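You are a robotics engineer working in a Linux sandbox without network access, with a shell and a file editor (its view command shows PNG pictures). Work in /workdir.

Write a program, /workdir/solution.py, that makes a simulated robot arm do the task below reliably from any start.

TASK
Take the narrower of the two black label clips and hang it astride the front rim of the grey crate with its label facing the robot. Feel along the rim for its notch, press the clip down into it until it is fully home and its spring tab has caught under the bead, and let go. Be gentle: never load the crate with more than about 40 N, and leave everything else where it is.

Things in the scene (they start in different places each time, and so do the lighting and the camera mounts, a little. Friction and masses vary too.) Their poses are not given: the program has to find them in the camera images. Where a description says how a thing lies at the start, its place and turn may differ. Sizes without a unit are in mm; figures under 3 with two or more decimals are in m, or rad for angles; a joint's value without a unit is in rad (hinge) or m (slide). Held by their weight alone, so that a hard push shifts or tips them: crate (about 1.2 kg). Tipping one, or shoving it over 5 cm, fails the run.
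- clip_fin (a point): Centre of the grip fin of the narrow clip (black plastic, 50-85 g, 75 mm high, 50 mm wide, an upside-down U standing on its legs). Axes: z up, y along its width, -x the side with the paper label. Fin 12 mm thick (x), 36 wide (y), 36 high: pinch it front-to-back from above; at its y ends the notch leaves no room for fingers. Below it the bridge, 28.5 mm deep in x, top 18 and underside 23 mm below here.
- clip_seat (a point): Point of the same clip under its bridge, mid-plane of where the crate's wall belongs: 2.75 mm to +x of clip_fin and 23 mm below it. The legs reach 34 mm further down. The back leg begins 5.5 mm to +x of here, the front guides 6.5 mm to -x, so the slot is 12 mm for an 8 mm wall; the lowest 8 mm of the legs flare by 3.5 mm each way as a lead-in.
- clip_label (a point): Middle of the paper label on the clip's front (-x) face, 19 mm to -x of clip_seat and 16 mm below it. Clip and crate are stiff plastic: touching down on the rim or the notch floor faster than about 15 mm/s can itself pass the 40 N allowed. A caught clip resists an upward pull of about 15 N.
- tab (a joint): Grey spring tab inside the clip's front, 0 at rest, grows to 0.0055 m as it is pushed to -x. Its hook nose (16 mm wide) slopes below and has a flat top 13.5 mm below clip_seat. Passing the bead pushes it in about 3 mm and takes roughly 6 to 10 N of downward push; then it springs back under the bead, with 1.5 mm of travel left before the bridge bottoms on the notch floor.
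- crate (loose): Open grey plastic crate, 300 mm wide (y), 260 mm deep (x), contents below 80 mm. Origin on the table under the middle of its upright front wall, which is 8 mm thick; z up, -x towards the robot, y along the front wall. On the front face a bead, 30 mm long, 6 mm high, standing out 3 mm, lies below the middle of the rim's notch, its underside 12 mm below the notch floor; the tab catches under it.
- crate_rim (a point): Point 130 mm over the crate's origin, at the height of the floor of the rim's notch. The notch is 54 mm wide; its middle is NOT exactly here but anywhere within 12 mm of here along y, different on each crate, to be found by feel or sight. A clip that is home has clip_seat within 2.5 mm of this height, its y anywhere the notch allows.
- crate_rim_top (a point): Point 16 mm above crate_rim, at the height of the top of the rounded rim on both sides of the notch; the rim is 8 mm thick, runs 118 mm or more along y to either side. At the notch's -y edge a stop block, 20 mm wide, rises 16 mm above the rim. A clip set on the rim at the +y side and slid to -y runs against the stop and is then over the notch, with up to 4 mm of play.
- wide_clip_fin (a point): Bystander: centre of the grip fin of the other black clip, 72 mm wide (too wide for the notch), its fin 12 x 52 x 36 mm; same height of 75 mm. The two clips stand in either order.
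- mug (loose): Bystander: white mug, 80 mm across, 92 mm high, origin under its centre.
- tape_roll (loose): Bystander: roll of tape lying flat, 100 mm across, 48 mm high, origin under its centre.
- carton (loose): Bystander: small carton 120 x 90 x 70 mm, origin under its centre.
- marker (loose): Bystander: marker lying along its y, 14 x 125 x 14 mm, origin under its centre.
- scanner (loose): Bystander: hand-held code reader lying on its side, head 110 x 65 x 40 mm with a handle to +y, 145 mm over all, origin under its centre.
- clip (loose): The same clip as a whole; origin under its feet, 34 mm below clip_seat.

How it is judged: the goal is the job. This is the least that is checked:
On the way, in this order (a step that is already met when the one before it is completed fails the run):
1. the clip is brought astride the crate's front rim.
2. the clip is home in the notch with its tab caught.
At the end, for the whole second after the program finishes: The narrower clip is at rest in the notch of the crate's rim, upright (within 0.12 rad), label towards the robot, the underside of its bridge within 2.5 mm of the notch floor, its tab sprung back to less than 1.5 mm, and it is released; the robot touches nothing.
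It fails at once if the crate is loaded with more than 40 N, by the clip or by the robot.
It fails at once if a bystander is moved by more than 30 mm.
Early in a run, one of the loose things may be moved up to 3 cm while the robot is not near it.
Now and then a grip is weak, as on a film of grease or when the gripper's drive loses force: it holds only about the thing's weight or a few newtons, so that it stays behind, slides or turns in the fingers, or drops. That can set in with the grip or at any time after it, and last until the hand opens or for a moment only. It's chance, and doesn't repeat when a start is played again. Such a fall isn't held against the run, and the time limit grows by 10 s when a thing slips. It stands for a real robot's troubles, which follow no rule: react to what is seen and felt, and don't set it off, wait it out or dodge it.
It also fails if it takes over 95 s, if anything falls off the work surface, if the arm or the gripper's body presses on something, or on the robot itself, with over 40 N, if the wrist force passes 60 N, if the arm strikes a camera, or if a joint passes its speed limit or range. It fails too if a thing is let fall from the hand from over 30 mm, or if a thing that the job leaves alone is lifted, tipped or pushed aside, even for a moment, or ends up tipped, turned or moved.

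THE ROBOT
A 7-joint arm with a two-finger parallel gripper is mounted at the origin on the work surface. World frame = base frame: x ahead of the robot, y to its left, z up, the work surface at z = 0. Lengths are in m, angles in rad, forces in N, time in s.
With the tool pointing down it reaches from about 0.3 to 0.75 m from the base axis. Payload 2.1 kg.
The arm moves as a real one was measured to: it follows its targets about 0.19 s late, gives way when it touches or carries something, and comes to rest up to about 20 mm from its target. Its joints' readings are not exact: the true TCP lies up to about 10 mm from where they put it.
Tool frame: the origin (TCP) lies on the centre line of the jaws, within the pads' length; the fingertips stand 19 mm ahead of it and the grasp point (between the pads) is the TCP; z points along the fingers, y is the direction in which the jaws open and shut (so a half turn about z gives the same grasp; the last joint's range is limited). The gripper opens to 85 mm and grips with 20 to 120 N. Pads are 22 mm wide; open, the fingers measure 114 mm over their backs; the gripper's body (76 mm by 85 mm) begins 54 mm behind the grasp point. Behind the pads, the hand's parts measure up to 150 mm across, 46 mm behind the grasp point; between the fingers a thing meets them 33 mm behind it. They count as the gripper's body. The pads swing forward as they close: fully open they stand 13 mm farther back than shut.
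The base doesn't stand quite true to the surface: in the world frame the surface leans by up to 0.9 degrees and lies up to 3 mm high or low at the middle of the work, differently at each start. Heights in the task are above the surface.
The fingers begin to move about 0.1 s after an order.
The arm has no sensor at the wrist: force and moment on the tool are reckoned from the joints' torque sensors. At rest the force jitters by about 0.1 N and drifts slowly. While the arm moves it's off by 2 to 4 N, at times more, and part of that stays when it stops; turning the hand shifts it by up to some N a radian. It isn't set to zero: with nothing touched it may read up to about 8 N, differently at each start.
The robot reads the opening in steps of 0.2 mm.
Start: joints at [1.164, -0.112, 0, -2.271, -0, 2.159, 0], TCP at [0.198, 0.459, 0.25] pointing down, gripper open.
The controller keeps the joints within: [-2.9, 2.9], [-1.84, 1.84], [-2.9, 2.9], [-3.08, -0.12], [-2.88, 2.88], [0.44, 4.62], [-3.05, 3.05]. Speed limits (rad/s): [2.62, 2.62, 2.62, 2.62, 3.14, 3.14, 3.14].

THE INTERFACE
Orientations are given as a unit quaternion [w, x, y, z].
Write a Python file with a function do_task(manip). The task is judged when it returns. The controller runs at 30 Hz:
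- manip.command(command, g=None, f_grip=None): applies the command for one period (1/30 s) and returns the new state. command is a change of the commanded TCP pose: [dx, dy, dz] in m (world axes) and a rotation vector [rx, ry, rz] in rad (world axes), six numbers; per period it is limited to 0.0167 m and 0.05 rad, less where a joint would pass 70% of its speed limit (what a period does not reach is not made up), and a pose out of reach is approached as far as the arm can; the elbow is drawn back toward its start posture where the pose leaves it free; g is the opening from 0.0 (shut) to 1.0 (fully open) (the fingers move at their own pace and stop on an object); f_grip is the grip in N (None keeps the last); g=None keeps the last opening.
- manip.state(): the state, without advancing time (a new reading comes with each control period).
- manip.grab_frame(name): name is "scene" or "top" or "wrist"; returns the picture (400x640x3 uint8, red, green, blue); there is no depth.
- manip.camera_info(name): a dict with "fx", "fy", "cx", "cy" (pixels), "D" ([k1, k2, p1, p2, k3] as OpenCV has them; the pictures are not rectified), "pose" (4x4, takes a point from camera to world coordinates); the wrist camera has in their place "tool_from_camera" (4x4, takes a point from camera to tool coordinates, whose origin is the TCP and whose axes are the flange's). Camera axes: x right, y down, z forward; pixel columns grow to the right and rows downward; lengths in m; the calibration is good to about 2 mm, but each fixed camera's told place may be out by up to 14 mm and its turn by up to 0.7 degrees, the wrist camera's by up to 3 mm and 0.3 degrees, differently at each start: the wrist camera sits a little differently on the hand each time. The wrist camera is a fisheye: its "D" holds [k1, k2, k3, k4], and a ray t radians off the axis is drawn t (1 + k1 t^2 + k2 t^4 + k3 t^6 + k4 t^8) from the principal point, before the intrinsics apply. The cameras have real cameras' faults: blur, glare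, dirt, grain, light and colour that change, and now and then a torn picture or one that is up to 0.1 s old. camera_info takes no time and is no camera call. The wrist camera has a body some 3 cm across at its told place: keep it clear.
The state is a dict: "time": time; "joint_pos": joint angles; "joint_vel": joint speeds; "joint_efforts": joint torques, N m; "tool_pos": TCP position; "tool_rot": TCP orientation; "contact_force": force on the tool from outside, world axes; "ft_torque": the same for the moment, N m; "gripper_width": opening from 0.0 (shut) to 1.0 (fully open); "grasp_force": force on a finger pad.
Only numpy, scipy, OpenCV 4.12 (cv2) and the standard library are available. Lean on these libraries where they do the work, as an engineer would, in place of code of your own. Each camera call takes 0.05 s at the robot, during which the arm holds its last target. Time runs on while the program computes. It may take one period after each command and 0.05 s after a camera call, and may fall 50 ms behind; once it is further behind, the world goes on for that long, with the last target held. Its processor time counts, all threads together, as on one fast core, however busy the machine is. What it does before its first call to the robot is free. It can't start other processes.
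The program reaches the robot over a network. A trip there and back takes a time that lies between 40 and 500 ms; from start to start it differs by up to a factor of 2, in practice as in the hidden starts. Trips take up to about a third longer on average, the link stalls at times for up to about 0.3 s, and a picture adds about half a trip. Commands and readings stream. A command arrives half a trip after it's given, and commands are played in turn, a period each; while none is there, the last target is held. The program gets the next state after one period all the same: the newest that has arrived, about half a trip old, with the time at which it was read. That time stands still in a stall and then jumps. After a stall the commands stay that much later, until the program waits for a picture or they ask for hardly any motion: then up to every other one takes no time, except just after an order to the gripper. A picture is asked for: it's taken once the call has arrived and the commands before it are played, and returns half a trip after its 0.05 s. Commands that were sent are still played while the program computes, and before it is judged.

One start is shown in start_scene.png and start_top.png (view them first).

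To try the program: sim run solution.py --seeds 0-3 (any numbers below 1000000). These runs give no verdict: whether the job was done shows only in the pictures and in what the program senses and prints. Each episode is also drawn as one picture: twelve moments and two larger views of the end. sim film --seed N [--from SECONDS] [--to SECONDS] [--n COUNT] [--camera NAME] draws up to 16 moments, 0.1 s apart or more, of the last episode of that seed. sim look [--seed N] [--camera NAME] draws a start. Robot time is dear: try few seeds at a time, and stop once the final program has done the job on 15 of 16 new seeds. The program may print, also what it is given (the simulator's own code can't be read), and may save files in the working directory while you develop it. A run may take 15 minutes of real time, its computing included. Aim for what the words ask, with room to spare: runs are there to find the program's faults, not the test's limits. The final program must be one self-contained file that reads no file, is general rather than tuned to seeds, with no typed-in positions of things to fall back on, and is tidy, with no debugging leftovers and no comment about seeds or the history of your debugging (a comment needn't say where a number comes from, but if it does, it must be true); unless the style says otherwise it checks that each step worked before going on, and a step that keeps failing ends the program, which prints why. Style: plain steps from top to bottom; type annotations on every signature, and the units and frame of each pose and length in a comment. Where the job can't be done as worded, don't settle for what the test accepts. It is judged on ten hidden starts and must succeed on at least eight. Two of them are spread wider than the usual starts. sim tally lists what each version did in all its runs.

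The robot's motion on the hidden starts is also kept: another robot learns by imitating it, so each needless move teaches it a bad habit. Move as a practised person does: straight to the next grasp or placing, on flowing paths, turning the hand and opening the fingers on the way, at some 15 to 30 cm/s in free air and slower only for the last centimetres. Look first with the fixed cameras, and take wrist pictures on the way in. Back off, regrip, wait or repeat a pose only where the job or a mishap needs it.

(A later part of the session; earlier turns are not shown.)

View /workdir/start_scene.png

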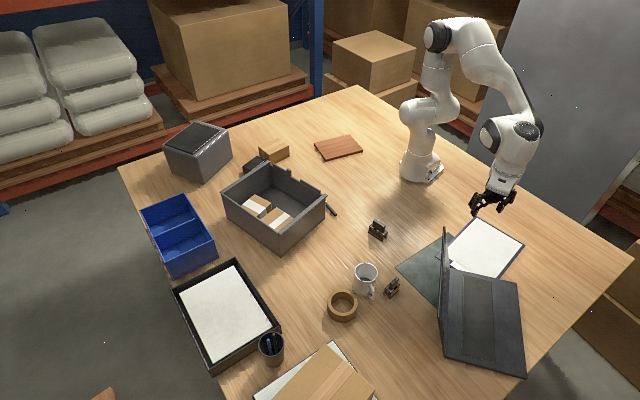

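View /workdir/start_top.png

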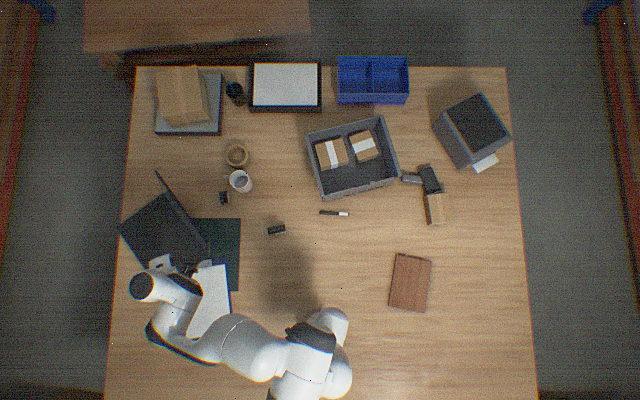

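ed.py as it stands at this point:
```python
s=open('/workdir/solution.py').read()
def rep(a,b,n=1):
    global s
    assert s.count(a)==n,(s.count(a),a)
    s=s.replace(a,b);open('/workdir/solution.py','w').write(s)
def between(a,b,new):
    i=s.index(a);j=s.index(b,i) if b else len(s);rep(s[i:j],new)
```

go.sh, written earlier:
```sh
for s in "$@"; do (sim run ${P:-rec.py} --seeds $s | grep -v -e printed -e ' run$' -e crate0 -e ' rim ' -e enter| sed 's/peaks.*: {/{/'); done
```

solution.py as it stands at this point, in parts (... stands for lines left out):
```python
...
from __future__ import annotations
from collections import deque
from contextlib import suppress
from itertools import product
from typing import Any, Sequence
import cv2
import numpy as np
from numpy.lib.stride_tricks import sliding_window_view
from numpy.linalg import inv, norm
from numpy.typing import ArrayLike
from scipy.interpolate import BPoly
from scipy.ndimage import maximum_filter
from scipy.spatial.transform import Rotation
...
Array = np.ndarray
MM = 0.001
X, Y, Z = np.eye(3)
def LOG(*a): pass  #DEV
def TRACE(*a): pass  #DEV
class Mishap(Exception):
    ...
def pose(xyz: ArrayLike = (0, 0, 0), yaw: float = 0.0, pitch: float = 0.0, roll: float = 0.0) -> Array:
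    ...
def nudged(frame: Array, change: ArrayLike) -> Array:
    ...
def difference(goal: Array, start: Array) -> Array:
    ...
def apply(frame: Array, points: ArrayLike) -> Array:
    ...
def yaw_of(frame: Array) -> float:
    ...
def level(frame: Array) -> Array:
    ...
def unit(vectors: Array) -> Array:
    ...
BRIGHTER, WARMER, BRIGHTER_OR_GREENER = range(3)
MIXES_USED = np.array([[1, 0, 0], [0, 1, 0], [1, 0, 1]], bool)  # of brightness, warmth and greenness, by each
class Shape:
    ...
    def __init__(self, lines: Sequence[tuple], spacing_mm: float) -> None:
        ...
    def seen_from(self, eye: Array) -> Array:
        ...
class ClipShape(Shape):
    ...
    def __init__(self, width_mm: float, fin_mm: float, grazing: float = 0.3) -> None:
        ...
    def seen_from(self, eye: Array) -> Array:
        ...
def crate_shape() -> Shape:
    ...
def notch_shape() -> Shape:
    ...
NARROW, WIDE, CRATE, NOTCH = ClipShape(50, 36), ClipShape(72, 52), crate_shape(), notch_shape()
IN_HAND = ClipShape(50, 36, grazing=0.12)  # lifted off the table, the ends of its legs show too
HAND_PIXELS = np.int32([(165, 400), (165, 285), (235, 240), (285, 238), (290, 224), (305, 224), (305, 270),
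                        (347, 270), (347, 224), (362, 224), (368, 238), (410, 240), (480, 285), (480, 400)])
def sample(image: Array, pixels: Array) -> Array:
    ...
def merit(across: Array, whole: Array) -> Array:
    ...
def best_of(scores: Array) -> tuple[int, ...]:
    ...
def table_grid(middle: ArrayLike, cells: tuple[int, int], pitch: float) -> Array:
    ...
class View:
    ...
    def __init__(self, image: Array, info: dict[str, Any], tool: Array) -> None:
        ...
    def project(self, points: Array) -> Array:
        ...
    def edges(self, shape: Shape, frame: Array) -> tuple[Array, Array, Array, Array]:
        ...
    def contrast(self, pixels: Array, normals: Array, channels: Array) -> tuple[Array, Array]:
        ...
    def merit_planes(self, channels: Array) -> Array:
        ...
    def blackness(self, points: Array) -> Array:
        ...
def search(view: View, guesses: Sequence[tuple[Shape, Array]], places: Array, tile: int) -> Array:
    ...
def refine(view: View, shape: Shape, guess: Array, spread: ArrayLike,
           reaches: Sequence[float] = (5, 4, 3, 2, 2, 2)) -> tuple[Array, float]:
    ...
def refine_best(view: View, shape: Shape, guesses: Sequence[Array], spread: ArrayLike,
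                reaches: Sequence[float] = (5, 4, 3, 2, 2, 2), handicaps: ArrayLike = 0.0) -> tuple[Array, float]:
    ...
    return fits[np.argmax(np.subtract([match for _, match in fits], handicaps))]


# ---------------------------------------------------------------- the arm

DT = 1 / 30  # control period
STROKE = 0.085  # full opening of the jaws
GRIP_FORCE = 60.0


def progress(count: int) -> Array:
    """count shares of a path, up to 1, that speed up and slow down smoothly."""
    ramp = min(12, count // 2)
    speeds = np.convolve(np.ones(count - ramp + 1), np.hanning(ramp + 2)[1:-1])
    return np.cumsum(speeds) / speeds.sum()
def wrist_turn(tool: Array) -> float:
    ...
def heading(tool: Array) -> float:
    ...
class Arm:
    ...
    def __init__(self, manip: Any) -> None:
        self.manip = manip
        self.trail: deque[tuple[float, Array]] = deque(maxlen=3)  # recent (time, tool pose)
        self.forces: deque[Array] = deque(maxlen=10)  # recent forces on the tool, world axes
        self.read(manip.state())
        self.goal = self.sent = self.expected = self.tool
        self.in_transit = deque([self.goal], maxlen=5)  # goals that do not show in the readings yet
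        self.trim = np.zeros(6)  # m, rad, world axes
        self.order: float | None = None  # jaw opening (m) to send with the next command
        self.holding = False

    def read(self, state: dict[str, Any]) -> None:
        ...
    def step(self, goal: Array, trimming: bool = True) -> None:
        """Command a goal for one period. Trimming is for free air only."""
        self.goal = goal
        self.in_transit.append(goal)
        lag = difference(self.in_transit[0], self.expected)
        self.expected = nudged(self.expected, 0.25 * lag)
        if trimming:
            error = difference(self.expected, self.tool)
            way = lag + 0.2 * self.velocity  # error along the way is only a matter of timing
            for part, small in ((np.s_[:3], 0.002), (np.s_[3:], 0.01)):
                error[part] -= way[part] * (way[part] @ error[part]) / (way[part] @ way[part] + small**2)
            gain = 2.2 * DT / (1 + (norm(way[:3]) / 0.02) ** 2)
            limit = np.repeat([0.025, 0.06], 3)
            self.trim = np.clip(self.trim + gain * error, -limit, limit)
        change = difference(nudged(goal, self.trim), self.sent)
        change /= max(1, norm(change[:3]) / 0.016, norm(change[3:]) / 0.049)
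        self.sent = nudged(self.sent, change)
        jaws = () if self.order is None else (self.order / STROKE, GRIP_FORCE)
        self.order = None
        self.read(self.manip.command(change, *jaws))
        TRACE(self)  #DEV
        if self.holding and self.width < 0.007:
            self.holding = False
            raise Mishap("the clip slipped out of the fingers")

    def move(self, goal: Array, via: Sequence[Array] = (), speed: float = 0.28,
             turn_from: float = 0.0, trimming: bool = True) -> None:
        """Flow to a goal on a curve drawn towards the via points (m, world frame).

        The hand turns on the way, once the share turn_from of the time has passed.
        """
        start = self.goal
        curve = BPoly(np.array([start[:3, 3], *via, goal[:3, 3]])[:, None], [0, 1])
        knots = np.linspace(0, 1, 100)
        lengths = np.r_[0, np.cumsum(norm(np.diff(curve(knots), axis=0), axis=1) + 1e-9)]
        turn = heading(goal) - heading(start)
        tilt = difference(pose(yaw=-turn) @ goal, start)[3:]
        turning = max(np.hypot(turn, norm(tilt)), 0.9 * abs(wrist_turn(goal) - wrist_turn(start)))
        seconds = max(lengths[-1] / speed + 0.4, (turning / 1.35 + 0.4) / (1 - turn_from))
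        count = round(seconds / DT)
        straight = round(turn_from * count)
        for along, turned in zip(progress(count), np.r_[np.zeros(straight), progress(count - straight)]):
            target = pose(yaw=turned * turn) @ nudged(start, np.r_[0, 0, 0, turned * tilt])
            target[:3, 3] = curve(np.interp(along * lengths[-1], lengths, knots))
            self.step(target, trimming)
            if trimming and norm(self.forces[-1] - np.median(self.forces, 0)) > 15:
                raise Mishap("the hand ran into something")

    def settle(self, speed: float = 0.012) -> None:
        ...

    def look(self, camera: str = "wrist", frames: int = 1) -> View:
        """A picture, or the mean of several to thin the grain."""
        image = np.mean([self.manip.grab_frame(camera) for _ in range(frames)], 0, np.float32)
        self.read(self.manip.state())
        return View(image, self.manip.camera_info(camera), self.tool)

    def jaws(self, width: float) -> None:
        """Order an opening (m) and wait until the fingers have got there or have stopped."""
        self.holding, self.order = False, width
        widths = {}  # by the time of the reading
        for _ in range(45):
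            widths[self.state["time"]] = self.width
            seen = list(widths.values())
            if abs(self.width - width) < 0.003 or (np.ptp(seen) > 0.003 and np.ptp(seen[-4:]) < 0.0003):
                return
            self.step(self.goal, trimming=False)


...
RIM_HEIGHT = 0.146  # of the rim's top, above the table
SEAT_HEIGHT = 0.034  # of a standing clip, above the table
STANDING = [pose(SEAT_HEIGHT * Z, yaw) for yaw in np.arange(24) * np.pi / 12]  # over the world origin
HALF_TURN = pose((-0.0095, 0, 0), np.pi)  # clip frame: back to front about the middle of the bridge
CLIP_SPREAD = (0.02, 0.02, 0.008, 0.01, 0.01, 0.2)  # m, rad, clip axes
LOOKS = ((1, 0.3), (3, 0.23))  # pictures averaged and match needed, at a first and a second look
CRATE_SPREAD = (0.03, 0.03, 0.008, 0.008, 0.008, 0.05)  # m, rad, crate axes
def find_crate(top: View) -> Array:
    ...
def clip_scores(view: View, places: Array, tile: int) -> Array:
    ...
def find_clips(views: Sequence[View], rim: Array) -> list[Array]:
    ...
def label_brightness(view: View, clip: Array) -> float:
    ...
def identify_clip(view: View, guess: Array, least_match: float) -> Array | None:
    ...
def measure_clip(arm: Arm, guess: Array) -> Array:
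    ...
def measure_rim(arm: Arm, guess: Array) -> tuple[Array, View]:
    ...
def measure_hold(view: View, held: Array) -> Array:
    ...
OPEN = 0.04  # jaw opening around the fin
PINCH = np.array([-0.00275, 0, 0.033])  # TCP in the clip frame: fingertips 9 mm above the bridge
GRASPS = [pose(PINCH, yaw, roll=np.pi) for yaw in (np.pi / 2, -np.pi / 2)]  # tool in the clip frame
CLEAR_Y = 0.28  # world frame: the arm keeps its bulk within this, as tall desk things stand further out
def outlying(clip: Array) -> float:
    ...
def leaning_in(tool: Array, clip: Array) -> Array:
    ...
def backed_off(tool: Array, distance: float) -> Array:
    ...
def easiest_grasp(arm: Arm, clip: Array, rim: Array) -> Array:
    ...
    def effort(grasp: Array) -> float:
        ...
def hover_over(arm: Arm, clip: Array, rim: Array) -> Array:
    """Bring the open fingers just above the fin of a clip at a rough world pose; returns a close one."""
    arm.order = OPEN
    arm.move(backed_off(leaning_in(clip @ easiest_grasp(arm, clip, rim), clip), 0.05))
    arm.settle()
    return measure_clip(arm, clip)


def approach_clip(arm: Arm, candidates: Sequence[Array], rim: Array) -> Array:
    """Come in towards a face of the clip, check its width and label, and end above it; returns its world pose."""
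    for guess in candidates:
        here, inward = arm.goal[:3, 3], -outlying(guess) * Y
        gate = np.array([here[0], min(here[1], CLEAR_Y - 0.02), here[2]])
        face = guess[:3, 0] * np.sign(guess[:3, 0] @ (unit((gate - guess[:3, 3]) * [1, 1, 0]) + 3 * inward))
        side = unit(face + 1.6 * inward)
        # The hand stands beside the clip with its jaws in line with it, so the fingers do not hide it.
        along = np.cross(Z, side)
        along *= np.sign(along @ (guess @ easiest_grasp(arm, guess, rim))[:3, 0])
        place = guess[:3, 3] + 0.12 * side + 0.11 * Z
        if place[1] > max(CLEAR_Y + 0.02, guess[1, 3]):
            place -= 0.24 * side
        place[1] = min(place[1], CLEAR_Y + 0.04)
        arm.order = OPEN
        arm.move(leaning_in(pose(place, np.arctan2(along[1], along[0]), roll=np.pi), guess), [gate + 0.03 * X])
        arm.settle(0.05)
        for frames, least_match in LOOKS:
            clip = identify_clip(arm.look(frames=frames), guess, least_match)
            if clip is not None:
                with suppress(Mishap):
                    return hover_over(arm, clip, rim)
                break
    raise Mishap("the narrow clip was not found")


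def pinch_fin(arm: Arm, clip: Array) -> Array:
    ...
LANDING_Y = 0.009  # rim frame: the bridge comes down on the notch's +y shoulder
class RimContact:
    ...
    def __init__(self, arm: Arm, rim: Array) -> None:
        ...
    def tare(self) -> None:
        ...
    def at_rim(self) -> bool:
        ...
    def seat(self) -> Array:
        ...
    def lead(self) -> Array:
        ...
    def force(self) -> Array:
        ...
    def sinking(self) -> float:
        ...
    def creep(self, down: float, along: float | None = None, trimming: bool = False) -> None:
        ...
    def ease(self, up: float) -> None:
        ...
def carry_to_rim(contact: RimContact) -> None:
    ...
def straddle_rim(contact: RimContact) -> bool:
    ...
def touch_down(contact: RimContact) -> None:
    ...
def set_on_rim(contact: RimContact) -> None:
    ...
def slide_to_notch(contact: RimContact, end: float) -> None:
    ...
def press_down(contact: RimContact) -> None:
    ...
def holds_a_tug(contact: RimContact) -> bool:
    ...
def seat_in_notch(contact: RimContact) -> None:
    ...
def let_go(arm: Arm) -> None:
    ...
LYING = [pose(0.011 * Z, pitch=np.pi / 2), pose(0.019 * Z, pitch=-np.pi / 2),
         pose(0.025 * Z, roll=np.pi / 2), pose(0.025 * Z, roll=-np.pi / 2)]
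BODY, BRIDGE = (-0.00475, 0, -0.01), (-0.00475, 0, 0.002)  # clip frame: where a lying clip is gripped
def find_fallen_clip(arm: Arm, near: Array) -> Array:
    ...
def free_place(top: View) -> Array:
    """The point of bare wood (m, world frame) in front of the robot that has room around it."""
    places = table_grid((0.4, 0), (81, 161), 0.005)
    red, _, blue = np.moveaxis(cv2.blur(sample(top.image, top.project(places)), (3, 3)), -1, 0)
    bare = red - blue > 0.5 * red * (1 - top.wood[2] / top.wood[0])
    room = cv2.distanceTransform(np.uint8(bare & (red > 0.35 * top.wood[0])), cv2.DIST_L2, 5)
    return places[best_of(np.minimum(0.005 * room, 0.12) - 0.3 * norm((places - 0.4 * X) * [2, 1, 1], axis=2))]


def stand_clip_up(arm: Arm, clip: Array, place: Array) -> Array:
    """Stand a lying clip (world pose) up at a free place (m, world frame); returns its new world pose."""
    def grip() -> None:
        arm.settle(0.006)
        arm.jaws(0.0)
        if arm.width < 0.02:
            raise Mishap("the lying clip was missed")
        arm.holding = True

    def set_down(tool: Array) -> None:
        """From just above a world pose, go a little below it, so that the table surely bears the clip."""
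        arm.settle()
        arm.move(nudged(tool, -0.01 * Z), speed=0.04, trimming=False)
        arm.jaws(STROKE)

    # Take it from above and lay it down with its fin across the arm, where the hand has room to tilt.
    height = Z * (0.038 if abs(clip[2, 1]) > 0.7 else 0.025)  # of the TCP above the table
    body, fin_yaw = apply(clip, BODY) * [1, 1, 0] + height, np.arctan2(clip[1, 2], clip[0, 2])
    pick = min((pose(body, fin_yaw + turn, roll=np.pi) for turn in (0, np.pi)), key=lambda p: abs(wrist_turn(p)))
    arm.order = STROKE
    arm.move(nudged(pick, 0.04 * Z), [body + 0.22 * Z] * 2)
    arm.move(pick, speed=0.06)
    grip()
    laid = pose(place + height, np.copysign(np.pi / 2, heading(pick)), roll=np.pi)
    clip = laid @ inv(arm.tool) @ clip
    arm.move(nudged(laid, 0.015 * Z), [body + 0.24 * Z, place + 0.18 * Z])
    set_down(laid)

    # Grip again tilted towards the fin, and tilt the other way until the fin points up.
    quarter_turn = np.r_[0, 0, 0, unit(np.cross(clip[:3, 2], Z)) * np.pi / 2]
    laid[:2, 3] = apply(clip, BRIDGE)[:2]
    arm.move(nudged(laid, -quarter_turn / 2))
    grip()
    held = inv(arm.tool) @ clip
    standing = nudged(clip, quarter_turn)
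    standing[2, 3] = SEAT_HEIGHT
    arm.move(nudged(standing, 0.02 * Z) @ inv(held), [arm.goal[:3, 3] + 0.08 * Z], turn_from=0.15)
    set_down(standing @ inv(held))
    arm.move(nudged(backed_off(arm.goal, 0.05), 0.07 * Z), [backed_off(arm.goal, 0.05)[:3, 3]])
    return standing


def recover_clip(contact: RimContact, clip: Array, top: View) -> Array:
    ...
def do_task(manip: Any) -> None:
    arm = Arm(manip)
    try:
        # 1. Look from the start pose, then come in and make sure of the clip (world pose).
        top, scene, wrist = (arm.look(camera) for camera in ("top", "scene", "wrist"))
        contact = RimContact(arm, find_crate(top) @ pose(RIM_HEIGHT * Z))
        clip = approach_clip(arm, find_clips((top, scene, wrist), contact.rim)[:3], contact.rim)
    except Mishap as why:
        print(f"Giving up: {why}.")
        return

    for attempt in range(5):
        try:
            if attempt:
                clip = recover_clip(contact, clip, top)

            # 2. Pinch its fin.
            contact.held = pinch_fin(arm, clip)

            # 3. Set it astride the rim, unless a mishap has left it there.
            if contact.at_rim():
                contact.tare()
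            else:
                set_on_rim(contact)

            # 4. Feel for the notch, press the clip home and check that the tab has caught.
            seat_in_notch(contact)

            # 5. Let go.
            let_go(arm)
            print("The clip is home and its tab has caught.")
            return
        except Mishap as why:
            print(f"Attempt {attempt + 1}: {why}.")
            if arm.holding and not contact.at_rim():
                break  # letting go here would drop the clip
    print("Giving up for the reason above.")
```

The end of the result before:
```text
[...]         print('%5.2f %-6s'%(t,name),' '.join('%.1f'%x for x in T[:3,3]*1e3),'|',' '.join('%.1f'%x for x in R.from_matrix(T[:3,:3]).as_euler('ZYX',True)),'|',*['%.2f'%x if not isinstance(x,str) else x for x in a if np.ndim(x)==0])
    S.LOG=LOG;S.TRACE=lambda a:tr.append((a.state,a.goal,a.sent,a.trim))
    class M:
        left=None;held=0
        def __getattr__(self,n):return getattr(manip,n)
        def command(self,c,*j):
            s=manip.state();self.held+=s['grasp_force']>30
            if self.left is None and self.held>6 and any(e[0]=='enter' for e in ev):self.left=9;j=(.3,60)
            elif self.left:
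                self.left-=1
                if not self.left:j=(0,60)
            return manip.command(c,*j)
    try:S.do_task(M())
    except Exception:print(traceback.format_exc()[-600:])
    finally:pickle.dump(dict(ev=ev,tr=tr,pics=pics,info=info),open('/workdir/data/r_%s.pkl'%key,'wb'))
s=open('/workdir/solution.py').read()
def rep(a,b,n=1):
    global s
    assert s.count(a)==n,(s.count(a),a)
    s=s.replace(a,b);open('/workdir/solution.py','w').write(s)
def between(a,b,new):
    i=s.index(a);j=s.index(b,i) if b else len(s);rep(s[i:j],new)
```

```bash
cd /workdir && tail -12 solution.py && cat > t9.py <<'E'
import pickle,glob,numpy as np,os
for f in sorted(glob.glob('data/r_*.pkl'),key=os.path.getmtime):
    d=pickle.load(open(f,'rb'));tr=d['tr']
    if not tr: continue
    a=np.array([(s[0]['time'],s[0]['grasp_force'],s[0]['gripper_width']*85,s[0]['tool_pos'][2]*1e3,s[1][2,3]*1e3) for s in tr])
    w=(a[:,1]>0.3)&(a[:,1]<20)
    print(f,len(a),w.sum())
    if w.sum()>8:
        i=np.flatnonzero(w);i=i[len(i)//3];np.set_printoptions(suppress=True,precision=2);print(a[i-25:i+25:2])
E
python3 t9.py
```

```text
            # 4. Feel for the notch, press the clip home and check that the tab has caught.
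            seat_in_notch(contact)

            # 5. Let go.
            let_go(arm)
            print("The clip is home and its tab has caught.")
            return
        except Mishap as why:
            print(f"Attempt {attempt + 1}: {why}.")
            if arm.holding and not contact.at_rim():
                break  # letting go here would drop the clip
    print("Giving up for the reason above.")
data/r_37122.pkl 700 0
data/r_52969.pkl 621 3
data/r_30874.pkl 679 0
data/r_99940.pkl 661 0
data/r_04449.pkl 598 0
data/r_23663.pkl 589 0
data/r_02034.pkl 598 0
data/r_02014.pkl 587 2
data/r_75577.pkl 601 1
data/r_55825.pkl 834 0
data/r_98428.pkl 646 0
data/r_03141.pkl 744 3
data/r_82404.pkl 611 1
data/r_29936.pkl 687 0
data/r_01404.pkl 826 0
data/r_13114.pkl 868 16
[[ 15.34   0.    85.06  28.2   25.  ]
 [ 15.41   0.    85.06  28.22  25.  ]
 [ 15.47   0.    78.35  28.24  25.  ]
 [ 15.54   0.    69.39  28.24  25.  ]
 [ 15.61   0.01  59.92  28.26  25.  ]
 [ 15.68   0.02  50.11  28.25  25.  ]
 [ 15.74  62.95  48.56  29.06  25.  ]
 [ 15.81  62.95  48.56  28.77  25.  ]
 [ 15.88  63.09  48.56  28.65  25.48]
 [ 15.94  63.09  48.56  28.63  28.49]
 [ 16.     9.16  49.59  28.61  36.32]
 [ 16.07   4.47  49.76  28.6   49.53]
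 [ 16.14   4.33  49.76  28.59  66.19]
 [ 16.21   4.28  49.76  29.13  83.42]
 [ 16.27   3.98  49.76  32.23  99.54]
 [ 16.34   3.15  49.76  39.55 114.11]
 [ 16.4    0.98  49.42  49.79 126.93]
 [ 16.47   0.    39.43  65.49 137.94]
 [ 16.54   0.    27.55  85.9  147.22]
 [ 16.61   0.    16.87 104.1  154.92]
 [ 16.68   0.     6.2  120.6  161.19]
 [ 16.74   0.     0.17 134.49 160.97]
 [ 16.81   0.     0.   145.5  159.63]
 [ 16.88   0.     0.   153.74 156.25]
 [ 16.94   0.     0.   159.1  150.83]]
data/r_35082.pkl 1343 0
data/r_35129.pkl 1383 11
[[  7.     0.    36.5   67.51  66.13]
 [  7.08   0.    25.48  67.42  66.13]
 [  7.13   0.08  16.87  67.35  66.13]
 [  7.2   58.4   11.19  67.47  66.13]
 [  7.27  58.41  11.19  67.38  66.13]
 [  7.33  58.63  11.19  67.35  66.16]
 [  7.4   58.61  11.19  67.32  66.79]
 [  7.47  58.64  11.19  67.3   69.11]
 [  7.54  58.67  11.19  67.29  73.84]
 [  7.6   58.68  11.19  67.29  80.73]
 [  7.67  58.67  11.19  67.29  88.75]
 [  7.73  30.79  11.54  67.26  96.97]
 [  7.81   5.52  11.88  67.36 105.2 ]
 [  7.87   4.72  11.88  68.33 113.42]
 [  7.93  62.22  11.02  71.3  121.64]
 [  8.    64.07  11.02  76.27 129.85]
 [  8.07  64.08  11.02  83.03 138.05]
 [  8.13  64.09  11.02  91.2  146.24]
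 [  8.2   64.09  11.02 100.26 154.39]
 [  8.28  64.09  11.02 110.83 162.51]
 [  8.34  64.09  11.02 120.14 170.53]
 [  8.41  64.1   11.02 129.13 178.44]
 [  8.47  64.13  11.02 137.76 186.17]
 [  8.53  64.22  11.02 145.11 193.62]
 [  8.6   64.3   11.02 153.28 200.7 ]]
data/r_92490.pkl 975 1
data/r_79504.pkl 1167 81
[[ 14.31   2.96  11.88 186.03 180.43]
 [ 14.38   2.79  11.88 185.09 180.16]
 [ 14.44   2.68  11.88 184.08 180.02]
 [ 14.51   2.39  11.88 183.18 179.68]
 [ 14.57   2.24  11.88 182.48 179.28]
 [ 14.64   2.39  11.88 182.05 178.89]
 [ 14.71   2.93  11.88 181.84 178.64]
 [ 14.78   4.02  11.88 181.71 178.59]
 [ 14.84   3.15  11.88 181.31 177.59]
 [ 14.91   2.83  11.88 180.88 176.59]
 [ 14.97   2.59  11.88 180.42 175.59]
 [ 15.04   2.46  11.88 179.96 174.59]
 [ 15.11   2.38  11.88 179.44 173.59]
 [ 15.18   2.39  11.88 178.92 172.59]
 [ 15.24   2.74  11.88 178.27 171.59]
 [ 15.31   2.84  11.88 177.52 170.59]
 [ 15.38   2.89  11.88 176.65 169.59]
 [ 15.44   2.92  11.88 175.69 168.59]
 [ 15.51   2.95  11.88 174.65 167.59]
 [ 15.57   2.97  11.88 173.59 166.59]
 [ 15.64   2.99  11.88 172.49 165.59]
 [ 15.71   4.35  11.88 171.48 164.59]
 [ 15.78   4.17  11.88 171.32 163.59]
 [ 15.84   3.05  11.88 171.29 162.15]
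 [ 15.91   3.07  12.05 171.17 160.29]]
```

```bash
cd /workdir && python3 - <<'E'
import pickle,numpy as np
np.set_printoptions(suppress=True,precision=2,linewidth=150)
d=pickle.load(open('data/r_79504.pkl','rb'))
for e in d['ev']: print(e[0],round(e[1],2),e[4][:3,3]*1e3,[round(float(x),2) for x in e[5] if np.ndim(x)==0 and not isinstance(x,str)])
a=np.array([(s[0]['time'],s[0]['grasp_force'],s[0]['gripper_width']*85,s[0]['tool_pos'][2]*1e3,s[0]['contact_force'][2]) for s in d['tr']])
print(a[(a[:,0]>12.5)&(a[:,0]<20)][::6])
E
```

```text
crate0 0.49 [ 562.54 -131.47   -0.08] [0.51]
cand 1.27 [546.  98.  34.] [3.74, 1.9, 1.59]
cand 1.27 [482. 318.  34.] [3.2, 1.6, 1.84]
spot 3.84 [527.69 103.57  34.25] [0.61, 0.37]
label 3.84 [525.73 101.95  38.2 ] [0.35, 2.95]
hover 5.24 [525.89  99.37  35.11] [0.78]
grip 6.94 [-2.56  0.73 33.42] [11.02, 60.05]
crate 9.37 [ 569.52 -169.08    4.22] [0.64]
notch 9.37 [ 568.38 -162.    150.15] [0.42, 5.91]
held 9.44 [ 500.39 -115.88  215.08] [0.47, -1.01, -0.68, -1.41, 0.11]
rim 11.91 [ 568.38 -162.    150.15] []
enter 13.38 [ 0.77  9.65 13.81] [1.3, -0.75, 1.32]
land 14.04 [-0.27  8.79  5.64] [-2.26, 1.23, 5.39, 0.22, 0.35, -6.97]
slide 14.34 [-2.28  7.65  3.42] [0.16, 0.01, 0.85, 2.0, -5.96, -5.41]
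press 17.74 [ -2.29   1.61 -15.47] [-1.96, -0.2, 12.99, -0.81, 5.79, -27.56]
tugfail 18.81 [ -2.17   1.31 -11.4 ] [-1.29, 0.19, -0.41, -0.13, 0.38, 12.93]
land 20.48 [ -2.27   2.38 -11.21] [-0.15, -0.7, 2.61, -0.1, -0.59, -7.27]
hover 23.0 [ 562.38 -155.58  143.45] [0.48]
grip 24.97 [-1.25 -0.72 37.48] [10.68, 63.18]
slide 26.37 [-4.23  2.67 -8.83] [1.97, 2.52, 3.67, 0.31, -12.61, -12.33]
press 28.53 [ -4.61  -0.37 -11.83] [-3.68, 2.79, 14.97, -0.67, 3.7, -30.0]
tugfail 29.67 [-4.29 -0.55 -7.37] [-1.17, -0.68, -1.54, -0.4, 0.13, 13.54]
land 31.77 [-4.68 -0.28 -6.85] [1.53, -1.16, 2.77, 0.75, -0.07, -12.18]
hover 34.35 [ 566.05 -167.3   154.42] [0.59]
grip 35.95 [-2.94  0.15 34.17] [10.33, 62.79]
slide 35.95 [-4.43 -4.37  4.24] [-0.34, -0.08, 0.0, 0.19, -0.15, -1.17]
press 38.95 [-4.57 -4.4  -1.23] [-3.63, 3.45, 15.15, -1.57, 0.96, -28.04]
tug 40.08 [-4.35 -4.82  0.38] [-1.63, -0.21, -2.53, -0.73, 0.35, 16.4]
[[ 12.51  59.54  11.02 213.61   1.4 ]
 [ 12.71  59.54  11.02 209.17   1.23]
 [ 12.91  59.54  11.02 204.94   2.97]
 [ 13.11  59.54  11.02 201.17   2.56]
 [ 13.31  59.54  11.02 197.33   2.47]
 [ 13.51  59.54  11.02 193.19   2.06]
 [ 13.71   0.    25.48 190.23   2.82]
 [ 13.91   0.23  16.01 188.49   2.64]
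 [ 14.11  59.23  10.5  187.7    6.21]
 [ 14.31   2.96  11.88 186.03   1.45]
 [ 14.51   2.39  11.88 183.18   0.48]
 [ 14.71   2.93  11.88 181.84  -0.24]
 [ 14.91   2.83  11.88 180.88   0.53]
 [ 15.11   2.38  11.88 179.44   1.22]
 [ 15.31   2.84  11.88 177.52   1.56]
 [ 15.51   2.95  11.88 174.65   2.03]
 [ 15.71   4.35  11.88 171.48   3.53]
 [ 15.91   3.07  12.05 171.17   4.09]
 [ 16.11   3.71  12.23 170.67   6.12]
 [ 16.31   4.44  12.23 170.13   7.25]
 [ 16.51   5.06  12.4  169.35   8.9 ]
 [ 16.71   5.13  13.09 168.23   9.13]
 [ 16.91  65.53  11.19 166.87   8.44]
 [ 17.11  65.13  11.19 167.03   7.39]
 [ 17.31  65.21  11.19 166.95   9.02]
 [ 17.51  65.57  11.19 166.82  10.99]
 [ 17.71  65.96  11.19 166.67  13.97]
 [ 17.91  66.45  11.19 166.48  17.5 ]
 [ 18.11  66.1   11.19 166.7   12.5 ]
 [ 18.31  64.59  11.19 167.31   2.92]
 [ 18.51  64.27  11.19 167.65   0.51]
 [ 18.71  64.35  11.19 168.89   0.85]
 [ 18.91  64.16  11.19 172.49  -0.66]
 [ 19.11  64.18  11.19 173.15  -0.75]
 [ 19.31  64.18  11.19 173.16  -0.78]
 [ 19.51  64.18  11.19 173.14  -0.78]
 [ 19.71  64.18  11.19 173.16  -0.6 ]
 [ 19.91  64.21  11.19 173.05   0.2 ]]
```

```bash
cd /workdir && python3 - <<'E'
from ed import *
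rep("GRIP_FORCE = 60.0\n","FIRM_GRIP, LIGHT_GRIP = 60.0, 20.0\n")
rep("        self.order: float | None = None  # jaw opening (m) to send with the next command\n","        self.jaw_order: tuple[float, ...] = ()  # to send with the next command\n")
rep("""        jaws = () if self.order is None else (self.order / STROKE, GRIP_FORCE)
        self.order = None
        self.read(self.manip.command(change, *jaws))
""","""        self.read(self.manip.command(change, *self.jaw_order))
        self.jaw_order = ()
""")
rep('''    def jaws(self, width''','''    def order_jaws(self, width: float, force: float = FIRM_GRIP) -> None:
        """Have the fingers go to an opening (m) while the arm moves on."""
        self.jaw_order = (width / STROKE, force)

    def jaws(self, width''')
rep("        self.holding, self.order = False, width\n","        self.holding = False\n        self.order_jaws(width)\n")
rep("arm.order = OPEN","arm.order_jaws(OPEN)",2)
rep("arm.order = STROKE","arm.order_jaws(STROKE)")
rep("""            if contact.at_rim():
                contact.tare()
""","""            if contact.at_rim():
                arm.order_jaws(0.0, LIGHT_GRIP)  # if it hangs askew, it can right itself between the pads
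                contact.tare()
                touch_down(contact)
""")
rep("np.hypot(turn, norm(tilt))","np.hypot(turn, 2.8 * norm(tilt))")
rep("np.repeat([0.025, 0.06], 3)","np.repeat([0.035, 0.15], 3)")
rep("""    places = table_grid((0.4, 0), (81, 161), 0.005)""","""    places = table_grid((0.4, 0), (81, 101), 0.005)""")
rep("""    room = cv2.distanceTransform(np.uint8(bare & (red > 0.35 * top.wood[0])), cv2.DIST_L2, 5)
""","""    room = cv2.distanceTransform(np.pad(np.uint8(bare & (red > 0.35 * top.wood[0])), 1), cv2.DIST_L2, 5)[1:-1, 1:-1]
""")
rep("""    arm.move(nudged(laid, -quarter_turn / 2))
""","""    arm.move(nudged(laid, -quarter_turn / 2), [laid[:3, 3] + 0.05 * Z] * 2, turn_from=0.1)
""")
rep("""[arm.goal[:3, 3] + 0.08 * Z], turn_from=0.15)""","""[arm.goal[:3, 3] + 0.09 * Z] * 2, turn_from=0.2)""")
E
P=drop.py bash go.sh 9-10; P=rimslip.py bash go.sh 12-13
```

```text
seed 9: ran (29.72 s, 1.37 s of it while the program computed)
  {'wrist_N': 19.13, 'joint_speed': 0.49}
    key 13114
     3.83 spot   451.2 297.9 34.1 | 68.9 0.0 0.0 | 0.31 wide 0.28
     3.83 label  452.6 287.0 44.7 | 67.9 0.3 -0.0 | 0.50 1.51
     5.59 hover  453.9 295.1 37.7 | 69.7 0.0 -0.1 | 0.54
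     7.22 grip   -2.2 0.3 34.2 | 90.0 -0.5 179.9 | 10.85 60.10
    Attempt 1: the clip slipped out of the fingers.
    10.94 hover  459.5 301.6 35.9 | 70.2 0.1 -0.1 | 0.57
    12.60 grip   -5.3 0.7 33.0 | 90.1 -0.0 179.6 | 11.02 59.24
    15.67 notch  558.4 -19.0 149.5 | -8.4 -0.9 -0.4 | 0.57 0.14
    15.73 held   508.3 38.7 220.4 | -9.1 -0.3 0.5 | 0.48 0.35 0.04 -2.37 feet 0.17
    20.93 land   -2.0 9.5 1.0 | 0.0 0.0 0.0 | -0.61 -0.53 2.53 1.88 -0.40 -9.29
    22.57 slide  -1.6 -1.4 -2.0 | 0.0 0.0 0.0 | -0.73 2.32 -0.49 -1.28 -9.10 -10.94
    25.82 press  -1.6 -0.6 -14.7 | 0.0 0.0 0.0 | -4.74 -0.93 12.53 -1.53 -0.74 -29.66
    26.73 tug    -0.7 -0.2 -13.2 | 0.0 0.0 0.0 | -2.26 -1.01 -2.55 -1.86 -0.34 13.08
    The clip is home and its tab has caught.
seed 10: ran (53.28 s, 2.12 s of it while the program computed)
  {'wrist_N': 15.47, 'joint_speed': 0.51}
    key 35129
     3.92 spot   491.9 162.9 34.3 | -133.4 -0.1 0.1 | 0.64 wide 0.41
     3.92 label  496.0 169.1 31.9 | 45.1 0.1 -0.3 | 0.44 1.02
     5.54 hover  491.5 160.7 33.4 | -135.4 0.1 0.1 | 0.78
     7.33 grip   -3.9 0.9 34.3 | -89.3 -0.3 -180.0 | 11.19 58.60
    Attempt 1: the clip slipped out of the fingers.
    14.08 fallen 461.8 144.5 10.8 | -13.3 88.2 -130.1 | 0.70
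    35.93 hover  388.8 94.2 31.4 | 96.8 0.1 0.0 | 0.58
    37.63 grip   -1.5 3.6 37.6 | -90.5 -0.3 -179.9 | 11.02 59.00
    40.32 notch  574.2 -147.4 148.1 | -11.1 -0.4 -0.2 | 0.44 1.10
    40.38 held   513.8 -158.4 213.9 | -10.0 -0.6 0.2 | 0.48 -2.48 3.20 -0.85 feet 0.13
    45.31 land   -0.3 9.1 -6.0 | 0.0 0.0 0.0 | -0.94 1.11 2.59 0.26 -0.19 -7.33
    46.61 slide  -1.0 1.0 -8.8 | 0.0 0.0 0.0 | -0.45 1.63 0.52 0.72 -8.62 -1.88
    49.31 press  -1.1 1.8 -22.0 | 0.0 0.0 0.0 | -4.78 0.90 12.77 -1.54 -0.76 -23.64
    50.34 tug    -0.8 2.1 -19.8 | 0.0 0.0 0.0 | -1.63 0.54 -3.50 -2.04 -0.29 14.32
    The clip is home and its tab has caught.
seed 12: ran (22.6 s, 1.22 s of it while the program computed)
  {'wrist_N': 18.46, 'joint_speed': 0.4}
    key 01404
     3.91 spot   452.1 229.3 34.2 | 113.4 0.2 -0.1 | 0.46 wide 0.25
     3.91 label  451.8 227.3 36.8 | 113.5 0.7 -0.4 | 0.48 2.47
     5.20 hover  456.5 230.2 33.8 | 113.4 0.2 0.0 | 0.67
     6.80 grip   -3.8 2.3 31.1 | -89.8 0.1 179.7 | 11.02 60.62
     9.75 notch  544.2 9.8 156.5 | -9.8 -1.0 -0.3 | 0.39 -0.39
     9.82 held   477.7 15.6 215.4 | -11.6 0.2 0.7 | 0.40 -2.02 0.94 -1.83 feet 0.14
    14.42 land   0.5 9.1 4.0 | 0.0 0.0 0.0 | -0.26 -0.11 3.26 -0.44 -0.12 -7.61
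    15.72 slide  0.5 2.1 1.8 | 0.0 0.0 0.0 | -1.90 3.48 4.15 -0.50 -9.81 -8.30
    18.32 press  0.3 1.1 -2.8 | 0.0 0.0 0.0 | -4.91 -2.04 15.10 -3.09 1.04 -25.51
    19.58 tug    0.3 1.0 -1.1 | 0.0 0.0 0.0 | -1.05 -0.74 -2.57 -1.18 0.07 18.30
    The clip is home and its tab has caught.
seed 13: ran (21.72 s, 1.23 s of it while the program computed)
  {'wrist_N': 17.55, 'joint_speed': 0.29}
    key 79504
     3.84 spot   527.8 103.8 34.2 | -7.7 0.1 -0.0 | 0.61 wide 0.34
     3.84 label  525.8 102.1 38.2 | -8.6 0.1 -0.2 | 0.35 3.01
     5.14 hover  525.9 99.6 35.0 | -7.5 -0.1 -0.1 | 0.79
     6.74 grip   -2.6 0.7 33.4 | 89.6 0.0 -179.4 | 11.02 60.12
     9.17 notch  568.3 -161.7 150.1 | 17.1 0.1 -0.5 | 0.42 6.31
     9.23 held   500.5 -116.0 215.1 | 15.6 -0.7 0.6 | 0.47 -1.24 -0.67 -1.42 feet 0.12
    13.83 land   -0.3 8.8 5.6 | 0.0 0.0 0.0 | -1.78 0.62 5.70 0.33 0.34 -6.95
    15.00 slide  -1.6 2.7 3.5 | 0.0 0.0 0.0 | 0.88 2.00 3.15 1.85 -9.70 -8.70
    17.53 press  -1.4 1.9 -1.4 | 0.0 0.0 0.0 | -3.92 2.53 15.11 -1.96 0.95 -25.35
    18.77 tug    -1.4 1.3 0.4 | 0.0 0.0 0.0 | -1.33 -0.32 -2.65 -0.13 0.53 17.68
    The clip is home and its tab has caught.
```

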